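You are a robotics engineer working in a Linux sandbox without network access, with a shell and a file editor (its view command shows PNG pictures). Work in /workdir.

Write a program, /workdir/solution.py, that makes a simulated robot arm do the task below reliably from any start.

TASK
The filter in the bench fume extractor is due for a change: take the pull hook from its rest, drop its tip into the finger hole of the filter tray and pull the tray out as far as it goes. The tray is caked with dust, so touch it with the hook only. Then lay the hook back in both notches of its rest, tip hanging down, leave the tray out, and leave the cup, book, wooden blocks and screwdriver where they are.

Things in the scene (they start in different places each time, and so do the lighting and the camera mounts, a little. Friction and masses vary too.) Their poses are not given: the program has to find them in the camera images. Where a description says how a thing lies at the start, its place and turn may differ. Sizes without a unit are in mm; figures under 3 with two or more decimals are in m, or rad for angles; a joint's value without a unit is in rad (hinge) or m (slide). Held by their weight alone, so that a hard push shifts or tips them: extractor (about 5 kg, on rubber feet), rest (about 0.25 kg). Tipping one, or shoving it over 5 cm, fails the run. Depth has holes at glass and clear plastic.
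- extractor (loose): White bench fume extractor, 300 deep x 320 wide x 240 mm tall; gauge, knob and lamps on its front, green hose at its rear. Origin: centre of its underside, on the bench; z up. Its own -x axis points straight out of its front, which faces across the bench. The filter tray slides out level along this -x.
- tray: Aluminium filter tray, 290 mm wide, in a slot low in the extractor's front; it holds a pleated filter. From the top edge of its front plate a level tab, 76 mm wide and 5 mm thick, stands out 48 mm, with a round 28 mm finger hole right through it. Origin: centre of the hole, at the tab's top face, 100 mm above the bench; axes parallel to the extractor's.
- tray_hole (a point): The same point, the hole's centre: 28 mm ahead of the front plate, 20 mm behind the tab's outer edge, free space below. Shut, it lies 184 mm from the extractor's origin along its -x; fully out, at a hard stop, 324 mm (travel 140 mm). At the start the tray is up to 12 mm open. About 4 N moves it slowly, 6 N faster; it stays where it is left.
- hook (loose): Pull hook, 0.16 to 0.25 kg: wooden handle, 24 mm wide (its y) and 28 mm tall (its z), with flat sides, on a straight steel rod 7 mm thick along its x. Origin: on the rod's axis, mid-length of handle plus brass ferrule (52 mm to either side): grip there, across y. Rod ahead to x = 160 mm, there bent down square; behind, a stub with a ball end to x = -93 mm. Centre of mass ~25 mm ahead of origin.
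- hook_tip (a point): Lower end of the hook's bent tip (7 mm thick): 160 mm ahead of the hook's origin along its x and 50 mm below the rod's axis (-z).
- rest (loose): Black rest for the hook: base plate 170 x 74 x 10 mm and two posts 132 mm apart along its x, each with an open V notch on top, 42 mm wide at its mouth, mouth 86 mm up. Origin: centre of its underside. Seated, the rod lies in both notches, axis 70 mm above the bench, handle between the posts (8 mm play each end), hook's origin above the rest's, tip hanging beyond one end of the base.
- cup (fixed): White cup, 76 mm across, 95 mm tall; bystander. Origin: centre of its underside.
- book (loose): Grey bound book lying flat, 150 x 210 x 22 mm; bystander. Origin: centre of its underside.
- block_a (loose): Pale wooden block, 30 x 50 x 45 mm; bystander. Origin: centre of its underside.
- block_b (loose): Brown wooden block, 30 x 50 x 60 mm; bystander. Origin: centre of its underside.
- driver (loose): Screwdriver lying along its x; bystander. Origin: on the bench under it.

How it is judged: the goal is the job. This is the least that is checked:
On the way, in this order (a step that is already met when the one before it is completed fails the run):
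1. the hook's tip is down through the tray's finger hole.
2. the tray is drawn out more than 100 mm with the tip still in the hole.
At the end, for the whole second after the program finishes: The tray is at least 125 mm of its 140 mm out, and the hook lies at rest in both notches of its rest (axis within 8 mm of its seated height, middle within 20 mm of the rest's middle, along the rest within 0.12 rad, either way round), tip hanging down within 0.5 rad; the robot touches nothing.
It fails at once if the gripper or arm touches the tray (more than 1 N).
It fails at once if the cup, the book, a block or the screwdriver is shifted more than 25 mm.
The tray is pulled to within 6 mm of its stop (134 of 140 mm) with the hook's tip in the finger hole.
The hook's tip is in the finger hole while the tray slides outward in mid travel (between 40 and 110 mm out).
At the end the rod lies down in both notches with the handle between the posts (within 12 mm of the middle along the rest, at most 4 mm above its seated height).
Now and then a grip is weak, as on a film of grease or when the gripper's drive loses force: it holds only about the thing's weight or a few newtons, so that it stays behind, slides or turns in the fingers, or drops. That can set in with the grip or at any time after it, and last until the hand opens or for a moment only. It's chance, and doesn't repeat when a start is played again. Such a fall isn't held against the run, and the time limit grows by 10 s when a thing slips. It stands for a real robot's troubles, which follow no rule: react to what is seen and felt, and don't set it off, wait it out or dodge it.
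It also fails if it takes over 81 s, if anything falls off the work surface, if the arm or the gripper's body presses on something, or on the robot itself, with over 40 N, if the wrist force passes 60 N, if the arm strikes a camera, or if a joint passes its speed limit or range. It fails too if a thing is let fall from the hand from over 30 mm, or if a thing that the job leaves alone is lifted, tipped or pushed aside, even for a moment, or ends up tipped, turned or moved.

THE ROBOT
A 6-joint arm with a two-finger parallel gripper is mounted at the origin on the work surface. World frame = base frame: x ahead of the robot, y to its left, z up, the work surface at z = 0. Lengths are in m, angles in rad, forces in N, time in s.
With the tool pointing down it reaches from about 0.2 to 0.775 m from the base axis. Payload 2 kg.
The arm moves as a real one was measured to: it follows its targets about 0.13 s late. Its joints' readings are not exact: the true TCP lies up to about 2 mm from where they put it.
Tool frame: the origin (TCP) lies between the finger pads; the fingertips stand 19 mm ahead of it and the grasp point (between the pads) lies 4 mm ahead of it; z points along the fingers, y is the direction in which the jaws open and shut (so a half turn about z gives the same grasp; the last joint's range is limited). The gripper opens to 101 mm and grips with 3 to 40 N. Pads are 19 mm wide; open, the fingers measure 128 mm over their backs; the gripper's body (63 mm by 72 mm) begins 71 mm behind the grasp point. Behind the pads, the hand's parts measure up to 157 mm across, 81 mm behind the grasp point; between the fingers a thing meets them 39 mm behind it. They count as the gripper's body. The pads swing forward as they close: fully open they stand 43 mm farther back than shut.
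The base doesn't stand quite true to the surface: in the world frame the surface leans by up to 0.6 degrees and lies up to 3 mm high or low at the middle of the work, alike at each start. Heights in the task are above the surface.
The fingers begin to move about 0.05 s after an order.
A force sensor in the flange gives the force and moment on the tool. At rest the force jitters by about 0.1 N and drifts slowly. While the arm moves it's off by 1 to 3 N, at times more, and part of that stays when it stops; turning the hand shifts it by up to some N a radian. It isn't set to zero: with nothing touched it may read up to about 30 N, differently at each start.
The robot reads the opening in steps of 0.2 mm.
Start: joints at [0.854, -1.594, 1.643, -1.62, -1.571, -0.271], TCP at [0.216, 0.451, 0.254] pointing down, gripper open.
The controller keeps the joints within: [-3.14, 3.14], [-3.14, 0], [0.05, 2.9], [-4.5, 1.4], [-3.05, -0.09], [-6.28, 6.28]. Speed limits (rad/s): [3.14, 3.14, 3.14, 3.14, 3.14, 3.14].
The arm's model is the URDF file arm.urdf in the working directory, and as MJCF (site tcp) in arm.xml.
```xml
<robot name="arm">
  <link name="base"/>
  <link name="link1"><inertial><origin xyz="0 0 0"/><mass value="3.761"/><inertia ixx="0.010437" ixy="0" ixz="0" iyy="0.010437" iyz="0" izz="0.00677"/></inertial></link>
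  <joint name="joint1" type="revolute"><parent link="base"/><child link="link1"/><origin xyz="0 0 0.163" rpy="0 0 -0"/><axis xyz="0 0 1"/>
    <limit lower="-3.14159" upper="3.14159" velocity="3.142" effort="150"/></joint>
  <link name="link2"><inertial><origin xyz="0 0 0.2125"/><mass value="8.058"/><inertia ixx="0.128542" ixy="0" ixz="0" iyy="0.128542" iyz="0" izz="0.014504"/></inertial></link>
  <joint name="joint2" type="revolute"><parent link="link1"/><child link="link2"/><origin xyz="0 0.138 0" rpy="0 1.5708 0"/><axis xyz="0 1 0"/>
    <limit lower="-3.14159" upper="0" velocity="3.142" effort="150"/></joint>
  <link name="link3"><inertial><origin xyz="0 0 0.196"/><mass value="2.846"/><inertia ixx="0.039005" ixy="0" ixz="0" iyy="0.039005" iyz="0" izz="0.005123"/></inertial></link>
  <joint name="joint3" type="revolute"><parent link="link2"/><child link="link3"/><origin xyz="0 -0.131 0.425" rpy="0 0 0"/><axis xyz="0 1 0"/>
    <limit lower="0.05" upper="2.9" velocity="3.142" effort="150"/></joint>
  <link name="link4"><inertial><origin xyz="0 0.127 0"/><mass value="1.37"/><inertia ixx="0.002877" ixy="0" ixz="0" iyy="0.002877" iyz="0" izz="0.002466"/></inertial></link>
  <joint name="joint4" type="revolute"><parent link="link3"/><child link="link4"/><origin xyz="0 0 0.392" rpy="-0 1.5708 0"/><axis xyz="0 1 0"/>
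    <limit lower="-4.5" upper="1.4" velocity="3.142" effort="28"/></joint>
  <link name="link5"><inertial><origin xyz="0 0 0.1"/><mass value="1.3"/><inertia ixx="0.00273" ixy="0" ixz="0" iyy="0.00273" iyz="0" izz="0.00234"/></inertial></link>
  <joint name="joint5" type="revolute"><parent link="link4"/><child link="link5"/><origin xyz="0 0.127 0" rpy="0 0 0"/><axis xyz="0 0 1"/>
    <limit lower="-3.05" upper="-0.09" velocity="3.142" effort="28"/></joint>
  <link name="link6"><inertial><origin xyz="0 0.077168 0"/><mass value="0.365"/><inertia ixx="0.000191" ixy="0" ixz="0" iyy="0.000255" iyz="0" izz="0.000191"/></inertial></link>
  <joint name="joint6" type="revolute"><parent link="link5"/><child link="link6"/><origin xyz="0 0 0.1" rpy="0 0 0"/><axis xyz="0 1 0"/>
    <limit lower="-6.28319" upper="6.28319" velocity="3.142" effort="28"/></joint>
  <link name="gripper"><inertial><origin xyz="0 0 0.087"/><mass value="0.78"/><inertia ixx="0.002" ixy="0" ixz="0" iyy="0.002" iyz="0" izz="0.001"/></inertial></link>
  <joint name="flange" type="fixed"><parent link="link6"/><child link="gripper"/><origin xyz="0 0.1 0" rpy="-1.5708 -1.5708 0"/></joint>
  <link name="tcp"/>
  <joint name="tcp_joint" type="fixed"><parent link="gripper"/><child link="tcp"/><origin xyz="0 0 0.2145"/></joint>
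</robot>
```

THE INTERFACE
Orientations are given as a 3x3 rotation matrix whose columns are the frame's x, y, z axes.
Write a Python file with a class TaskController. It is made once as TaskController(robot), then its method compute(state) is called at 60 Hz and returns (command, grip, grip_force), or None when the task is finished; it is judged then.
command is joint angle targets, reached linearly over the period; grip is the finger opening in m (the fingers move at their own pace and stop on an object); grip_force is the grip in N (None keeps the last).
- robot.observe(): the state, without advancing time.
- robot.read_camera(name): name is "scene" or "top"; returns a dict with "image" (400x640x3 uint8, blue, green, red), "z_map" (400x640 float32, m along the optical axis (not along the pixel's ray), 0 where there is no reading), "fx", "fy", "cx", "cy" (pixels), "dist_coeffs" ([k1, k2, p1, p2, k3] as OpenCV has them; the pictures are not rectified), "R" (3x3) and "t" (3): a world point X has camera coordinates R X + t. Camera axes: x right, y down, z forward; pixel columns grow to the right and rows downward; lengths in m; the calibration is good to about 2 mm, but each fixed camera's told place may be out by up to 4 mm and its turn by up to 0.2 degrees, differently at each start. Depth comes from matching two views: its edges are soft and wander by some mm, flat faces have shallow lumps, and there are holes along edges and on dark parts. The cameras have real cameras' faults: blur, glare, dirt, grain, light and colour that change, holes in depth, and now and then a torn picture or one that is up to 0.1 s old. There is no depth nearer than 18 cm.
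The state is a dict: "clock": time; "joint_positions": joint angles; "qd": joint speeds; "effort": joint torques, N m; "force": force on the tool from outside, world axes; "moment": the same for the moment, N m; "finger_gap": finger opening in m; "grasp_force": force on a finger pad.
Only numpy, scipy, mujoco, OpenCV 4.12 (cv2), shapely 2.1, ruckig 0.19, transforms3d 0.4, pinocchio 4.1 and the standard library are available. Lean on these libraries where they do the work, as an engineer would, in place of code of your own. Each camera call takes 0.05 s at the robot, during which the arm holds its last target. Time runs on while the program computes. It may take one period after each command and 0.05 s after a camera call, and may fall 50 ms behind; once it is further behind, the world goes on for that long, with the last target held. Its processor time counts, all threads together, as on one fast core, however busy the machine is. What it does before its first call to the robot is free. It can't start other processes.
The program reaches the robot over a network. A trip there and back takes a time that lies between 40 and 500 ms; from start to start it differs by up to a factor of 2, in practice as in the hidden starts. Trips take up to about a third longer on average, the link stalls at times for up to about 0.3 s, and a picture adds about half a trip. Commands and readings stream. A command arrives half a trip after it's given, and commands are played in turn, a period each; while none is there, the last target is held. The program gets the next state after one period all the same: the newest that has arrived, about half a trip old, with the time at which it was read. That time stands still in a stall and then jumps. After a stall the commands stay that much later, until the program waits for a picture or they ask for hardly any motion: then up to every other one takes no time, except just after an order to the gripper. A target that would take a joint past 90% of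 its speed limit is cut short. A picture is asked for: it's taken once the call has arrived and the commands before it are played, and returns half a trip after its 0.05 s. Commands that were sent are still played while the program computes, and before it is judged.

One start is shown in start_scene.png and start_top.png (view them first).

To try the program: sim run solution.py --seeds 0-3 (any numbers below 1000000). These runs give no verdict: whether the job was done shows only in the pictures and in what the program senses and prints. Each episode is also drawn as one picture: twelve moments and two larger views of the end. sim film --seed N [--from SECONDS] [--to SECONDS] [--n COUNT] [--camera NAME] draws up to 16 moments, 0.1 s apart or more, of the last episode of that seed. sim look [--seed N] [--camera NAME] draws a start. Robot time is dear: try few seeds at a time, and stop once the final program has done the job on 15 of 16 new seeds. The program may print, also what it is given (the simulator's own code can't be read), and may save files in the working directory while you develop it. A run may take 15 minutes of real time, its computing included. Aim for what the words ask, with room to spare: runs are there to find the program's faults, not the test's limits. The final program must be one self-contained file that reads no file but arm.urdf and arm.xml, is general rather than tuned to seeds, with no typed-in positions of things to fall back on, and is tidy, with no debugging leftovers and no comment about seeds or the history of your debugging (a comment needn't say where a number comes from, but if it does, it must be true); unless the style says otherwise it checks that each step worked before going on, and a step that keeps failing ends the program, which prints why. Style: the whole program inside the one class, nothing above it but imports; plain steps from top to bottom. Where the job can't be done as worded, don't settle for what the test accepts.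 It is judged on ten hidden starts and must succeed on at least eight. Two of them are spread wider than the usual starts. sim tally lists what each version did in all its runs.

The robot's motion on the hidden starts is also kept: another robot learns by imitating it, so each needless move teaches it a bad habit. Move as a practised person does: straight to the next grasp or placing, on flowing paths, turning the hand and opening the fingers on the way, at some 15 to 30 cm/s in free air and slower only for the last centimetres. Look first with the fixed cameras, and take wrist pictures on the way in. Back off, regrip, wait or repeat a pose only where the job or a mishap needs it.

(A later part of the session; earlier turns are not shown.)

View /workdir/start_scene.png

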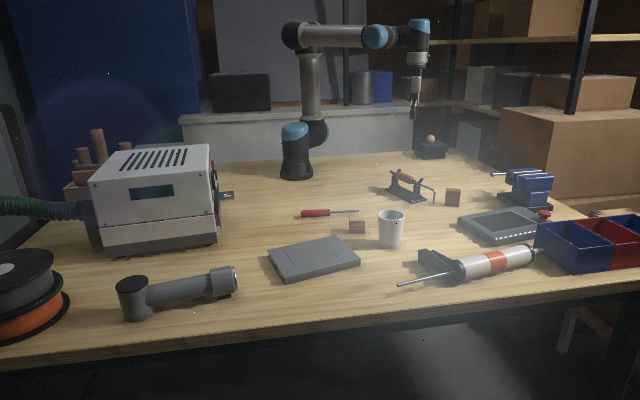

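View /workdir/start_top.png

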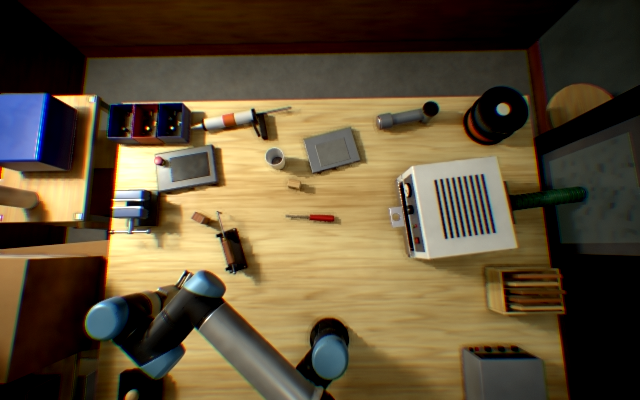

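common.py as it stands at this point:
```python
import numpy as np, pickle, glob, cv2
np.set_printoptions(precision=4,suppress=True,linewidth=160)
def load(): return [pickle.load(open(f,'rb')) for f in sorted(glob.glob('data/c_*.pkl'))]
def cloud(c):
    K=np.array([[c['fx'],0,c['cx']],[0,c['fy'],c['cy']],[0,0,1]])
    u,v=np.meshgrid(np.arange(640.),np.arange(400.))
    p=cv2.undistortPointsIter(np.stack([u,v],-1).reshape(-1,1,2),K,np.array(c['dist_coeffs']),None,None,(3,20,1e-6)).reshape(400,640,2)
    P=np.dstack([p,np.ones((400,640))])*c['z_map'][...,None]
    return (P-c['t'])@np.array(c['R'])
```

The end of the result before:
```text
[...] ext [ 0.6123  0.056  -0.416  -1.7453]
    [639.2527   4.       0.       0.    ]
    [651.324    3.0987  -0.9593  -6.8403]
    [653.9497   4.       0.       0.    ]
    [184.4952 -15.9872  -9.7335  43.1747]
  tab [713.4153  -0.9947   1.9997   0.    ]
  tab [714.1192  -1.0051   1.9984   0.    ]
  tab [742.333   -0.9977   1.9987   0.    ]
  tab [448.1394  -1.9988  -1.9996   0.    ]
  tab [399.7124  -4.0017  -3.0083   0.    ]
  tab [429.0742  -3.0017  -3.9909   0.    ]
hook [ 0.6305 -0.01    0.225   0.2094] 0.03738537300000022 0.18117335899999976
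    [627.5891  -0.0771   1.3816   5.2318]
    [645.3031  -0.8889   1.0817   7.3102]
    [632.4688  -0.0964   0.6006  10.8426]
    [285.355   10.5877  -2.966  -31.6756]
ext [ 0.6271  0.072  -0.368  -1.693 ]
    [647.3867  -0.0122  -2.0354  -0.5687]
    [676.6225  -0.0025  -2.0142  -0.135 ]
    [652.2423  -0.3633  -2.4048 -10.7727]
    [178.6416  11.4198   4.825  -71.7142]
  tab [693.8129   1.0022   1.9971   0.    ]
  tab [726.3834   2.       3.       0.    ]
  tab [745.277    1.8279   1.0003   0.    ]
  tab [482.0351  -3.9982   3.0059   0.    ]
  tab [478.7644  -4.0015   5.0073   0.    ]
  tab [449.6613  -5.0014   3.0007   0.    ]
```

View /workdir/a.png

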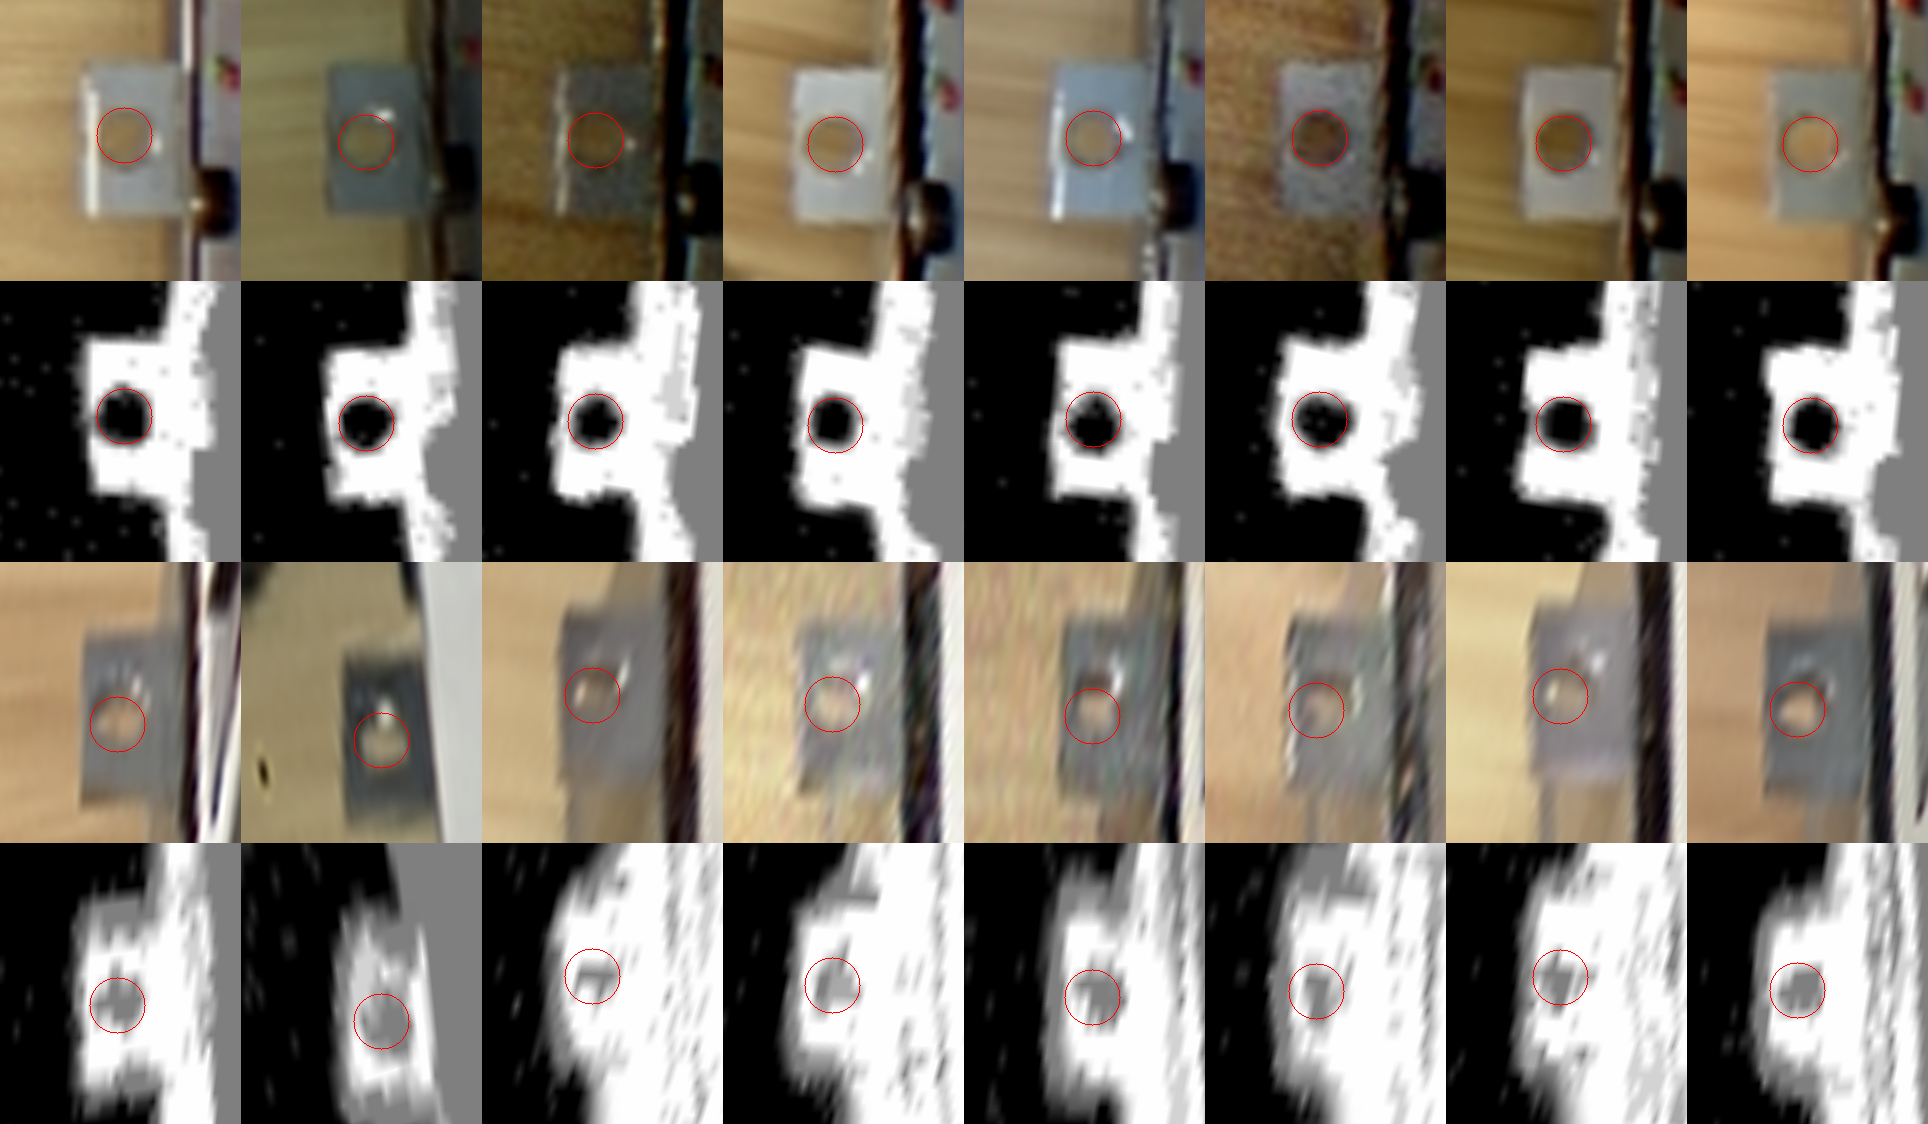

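```bash
cd /workdir; cat > base.py <<'E'
import numpy as np, cv2, mujoco, sys
from scipy.spatial.transform import Rotation
sys.path.insert(0,'/workdir')
E
cat per.py >> base.py; cat >> base.py <<'E'
class TaskController(Per):
    def __init__(s,robot):
        Per.__init__(s); s.robot=robot; cv2.setNumThreads(1)
        s.m=mujoco.MjModel.from_xml_path('arm.xml'); s.d=mujoco.MjData(s.m)
        s.TH=s.template(union_all([box(-.052,-.012,.042,.012),box(-.093,-.005,.164,.005),box(.061,-.026,.071,.026),box(-.071,-.026,-.061,.026)]))
        s.TE=s.template(box(-.15,-.16,.15,.16),step=.0037)
        s.TT=s.template(box(-.02,-.038,.04,.038).difference(Point(0,0).buffer(.014)),ignore=box(.02,-1,1,1),step=.0019)
        s.g=s.run(); s.grip=.101; s.log=[]; s.pics=[]; s.tag=''
    def fk(s,q):
        s.d.qpos[:]=q; mujoco.mj_kinematics(s.m,s.d); T=np.eye(4); T[:3,:3]=s.d.site_xmat[0].reshape(3,3); T[:3,3]=s.d.site_xpos[0]; return T
    def ik(s,T,q):
        J=np.zeros((6,6))
        for _ in range(3):
            C=s.fk(q); mujoco.mj_comPos(s.m,s.d); mujoco.mj_jacSite(s.m,s.d,J[:3],J[3:],0)
            e=np.r_[T[:3,3]-C[:3,3],cv2.Rodrigues(T[:3,:3]@C[:3,:3].T)[0].ravel()]
            q=q+J.T@np.linalg.solve(J@J.T+1e-5*np.eye(6),e)
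        return q
    def move(s,*legs,blend=.45,grip=None):
        T0=s.fk(s.q); P=[T0]+[l[0] for l in legs]; t=[0]
        X=np.array([np.r_[T[:3,3],Rotation.from_matrix(T[:3,:3]@T0[:3,:3].T).as_rotvec()] for T in P])
        for i,l in enumerate(legs):
            dd=X[i+1]-X[i]; t.append(t[-1]+max(np.linalg.norm(dd[:3])/l[1],np.linalg.norm(dd[3:])/1.3,1e-3))
        w=np.hanning(int(blend*60)+2)[1:-1]; w/=w.sum(); tt=np.arange(-len(w)+1,t[-1]*60+len(w))/60
        Y=np.array([np.convolve(np.interp(tt,t,x),w,'valid') for x in X.T]).T
        g0=s.grip
        for i,y in enumerate(Y):
            T=np.eye(4); T[:3,3]=y[:3]; T[:3,:3]=cv2.Rodrigues(y[3:])[0]@T0[:3,:3]; s.q=s.ik(T,s.q)
            if grip is not None: s.grip=grip
            yield
    def wait(s,t):
        for _ in range(int(t*60)): yield
    def look(s,n):
        c=s.robot.read_camera(n); st=s.robot.observe(); s.pics.append((n,s.tag,c,st,s.q.copy())); return s.view(n,c)
    def both(s,tag):
        s.tag=tag; yield from s.wait(.15); s.look('scene'); s.look('top')
    def run(s):
        s.q=s.st['joint_positions'].copy()
        top=[s.look('top')]; s.look('scene')
        T=s.pose(.5,0,.076,0); h=s.search(s.evidence(top,T,(.4,.75),.005,.04,.03),.005,s.TH,np.radians(np.arange(0,360,6)))
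        H=s.pose(.5+h[1],h[2],.076,h[3]); r=s.refine(s.evidence(top,H,(.2,.06),.001,.04,.03),.001,s.TH,np.zeros(3)); H=H@s.pose(r[1],r[2],-.006,r[3])
        T=s.pose(.5,0,.24,0); h=s.search(s.evidence(top,T,(.4,.85),.008,.025,.03),.008,s.TE,np.radians(np.arange(-130,-50,3))); X=s.pose(.5+h[1],h[2],.24,h[3])
        r=s.refine(s.evidence(top,X,(.2,.2),.002,.025,.03),.002,s.TE,np.zeros(3)); X=X@s.pose(r[1],r[2],0,r[3]); B0=X@s.pose(-.184,0,-.14,0)
        r=s.refine(s.evidence(top,B0,(.06,.07),.001,.045,.03),.001,s.TT,np.zeros(3),False); B=B0@s.pose(r[1],r[2],0,0)
        print('hook',H[:3,3],'hole',B[:3,3],r); s.info=dict(H=H,B=B,B0=B0)
        G=np.diag([1.,-1,-1,1]); G[2,3]=.002
        if (H@G)[:3,0]@s.fk(s.q)[:3,0]<0: G=G@s.pose(0,0,0,np.pi)
        s.info['G']=G
        o=lambda F,x,z: F@s.pose(x,0,z,0)@G
        s.tag='reach'; yield from s.move((o(H,0,.09),.27),(o(H,0,.03),.15),(o(H,0,0),.07),grip=.06)
        yield from s.both('pregrasp')
        s.tag='close'; s.grip=0.; yield from s.wait(1.0)
        s.tag='carry'; yield from s.move((o(H,0,.03),.1),(o(H,0,.125),.22),(o(B,-.165,.09),.25),(o(B,-.16,.08),.1))
        yield from s.both('hover')
        s.tag='insert'; yield from s.move((o(B,-.16,.06),.08),(o(B,-.16,.018),.05))
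        yield from s.both('in')
        s.tag='pull'; yield from s.move((o(B,-.16-.135,.018),.09))
        s.tag='creep'; f0=s.st['force']@B[:3,0]
        for _ in s.move((o(B,-.16-.165,.018),.008),blend=.1):
            yield
            if s.st['force']@B[:3,0]-f0>8: break
        s.tag='stop'; yield from s.wait(.5)
        E=s.fk(s.q)@np.linalg.inv(G); print('end',(np.linalg.inv(B0)@E)[:3,3]+[.16,0,0])
        s.tag='out'; yield from s.move((o(E,.008,0),.04),(o(E,.010,.065),.1),blend=.3)
        yield from s.both('lifted')
        s.tag='back'; yield from s.move((o(H,0,.11),.25),(o(H,0,.035),.15))
        yield from s.both('overrest')
        s.tag='place'; yield from s.move((o(H,0,0),.05))
        s.tag='open'; s.grip=.06; yield from s.wait(.6)
        s.tag='up'; yield from s.move((o(H,0,.1),.2))
        yield from s.both('done')
    def compute(s,st):
        s.st=st
        try: next(s.g)
        except StopIteration:
            import pickle,time
            fn='/workdir/data/b_%d.pkl'%time.time_ns(); print(fn)
            pickle.dump(dict(log=s.log,pics=s.pics,info=s.info),open(fn,'wb')); return None
        s.log.append((s.tag,st,s.q.copy(),s.grip))
        return s.q,s.grip,40.
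E
time sim run base.py --seeds 0-3; ls pics
```

```text
seed 0: ran (26.47 s, 0.27 s of it while the program computed)
  peaks (forces smoothed over 0.04 s; joint_speed as a share of its limit): {'wrist_N': 21.06, 'joint_speed': 0.34}
  printed:
    hook [0.41691192 0.27279133 0.07      ] hole [ 0.57569792 -0.1877573   0.1       ] (np.float64(0.6943527892687572), np.float64(-0.0038498135117511784), np.float64(0.0028500235857254613), np.float64(0.0))
    end [-0.15771649  0.00285002  0.018     ]
    /workdir/data/b_1799224052695685044.pkl
seed 1: ran (23.67 s, 0.35 s of it while the program computed)
  peaks (forces smoothed over 0.04 s; joint_speed as a share of its limit): {'wrist_N': 20.13, 'joint_speed': 0.31}
  printed:
    hook [0.40804471 0.40188374 0.07      ] hole [ 0.42044796 -0.11617906  0.1       ] (np.float64(0.7279628743716986), np.float64(0.0026635405318736335), np.float64(0.0008564679205968456), np.float64(0.0))
    end [-0.14280314  0.00085647  0.018     ]
    /workdir/data/b_1799224049520712273.pkl
seed 2: ran (24.1 s, 0.27 s of it while the program computed)
  peaks (forces smoothed over 0.04 s; joint_speed as a share of its limit): {'wrist_N': 20.5, 'joint_speed': 0.34}
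  printed:
    hook [0.48761406 0.21012413 0.07      ] hole [ 0.47962772 -0.22980391  0.1       ] (np.float64(0.7088344259072071), np.float64(-0.0042514706056853944), np.float64(0.0014503020125762776), np.float64(0.0))
    end [-0.15145148  0.0014503   0.018     ]
    /workdir/data/b_1799224051733539410.pkl
seed 3: ran (26.0 s, 0.28 s of it while the program computed)
  peaks (forces smoothed over 0.04 s; joint_speed as a share of its limit): {'wrist_N': 20.63, 'joint_speed': 0.36}
  printed:
    hook [0.51032184 0.22916845 0.07      ] hole [ 0.56722286 -0.20630453  0.1       ] (np.float64(0.6880481918216812), np.float64(0.0025483847900898146), np.float64(-0.0015920183282779037), np.float64(0.0))
    end [-0.15425162 -0.00159202  0.018     ]
    /workdir/data/b_1799224050840761650.pkl
seed 0 drawn, picture: /workdir/pics/film_12_0.png
seed 1 drawn, picture: /workdir/pics/film_12_1.png
seed 2 drawn, picture: /workdir/pics/film_12_2.png
seed 3 drawn, picture: /workdir/pics/film_12_3.png
4 run
film_12_0.png
film_12_1.png
film_12_2.png
film_12_3.png

real	0m43.831s
user	0m0.037s
sys	0m0.016s
```

View /workdir/pics/film_12_0.png

```bash
cd /workdir; cat >> common.py <<'E'
def plot(series,tags,t,w=1900,h=130):
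    ims=[]
    for name,Y in series:
        Y=np.array(Y); Y=Y.reshape(len(Y),-1); im=np.full((h,w,3),255,'u1'); lo,hi=Y.min(),Y.max()+1e-9
        x=((t-t[0])/(t[-1]-t[0])*(w-1))
        for i in range(1,len(tags)):
            if tags[i]!=tags[i-1]:
                cv2.line(im,(int(x[i]),0),(int(x[i]),h),(200,200,200))
                if not ims: cv2.putText(im,tags[i],(int(x[i]),25+12*(i%3)),0,.4,(0,0,0))
        y0=int(h-3-(0-lo)/(hi-lo)*(h-6)); cv2.line(im,(0,y0),(w,y0),(220,220,220))
        for y,c in zip(Y.T,[(0,0,255),(0,160,0),(255,0,0)]):
            cv2.polylines(im,[np.c_[x,h-3-(y-lo)/(hi-lo)*(h-6)].astype('i4')],False,c)
        cv2.putText(im,'%s %.3f..%.3f'%(name,lo,hi),(2,12),0,.45,(0,0,0)); im[-1]=0; ims.append(im)
    return np.vstack(ims)
import mujoco
_m=mujoco.MjModel.from_xml_path('arm.xml'); _d=mujoco.MjData(_m)
def fk(q):
    _d.qpos[:]=q; mujoco.mj_kinematics(_m,_d); T=np.eye(4); T[:3,:3]=_d.site_xmat[0].reshape(3,3); T[:3,3]=_d.site_xpos[0]; return T
def sig(L,h=130):
    t=np.arange(len(L))/60; R=np.array([fk(l[1]['joint_positions'])[:3,:3] for l in L])
    F=np.array([l[1]['force'] for l in L]); M=np.array([l[1]['moment'] for l in L])
    F=np.einsum('nij,ni->nj',R,F); M=np.einsum('nij,ni->nj',R,M)
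    return plot([('F tool',F-F[0]),('M tool',M-M[0]),('gap',[min(l[1]['finger_gap'],.03) for l in L]),('gf',[l[1]['grasp_force'] for l in L])],[l[0] for l in L],t,h=h)
E
python3 -c "
from common import *
B=[pickle.load(open(f,'rb')) for f in sorted(glob.glob('data/b_*'))]
cv2.imwrite('a.png',np.vstack([sig(b['log']) for b in B]))
def col(c):
    im=cv2.applyColorMap(np.clip((cloud(c)[...,2]+.02)/.3*255,0,255).astype('u1'),cv2.COLORMAP_TURBO); im[c['z_map']==0]=0; return im
b=B[1]; rows=[]
for tag in ('pregrasp','hover','in','lifted','overrest'):
    r=[]
    for n,t,c,st,q in b['pics']:
        if t==tag:
            s=(slice(100,280),slice(200,440)) if n=='scene' else (slice(110,290),slice(200,440))
            r+=[cv2.resize(x[s],None,fx=2,fy=2,interpolation=0) for x in (c['image'],col(c))]
    rows.append(np.hstack(r))
cv2.imwrite('b.png',np.vstack(rows))
"
```

View /workdir/a.png

View /workdir/b.png

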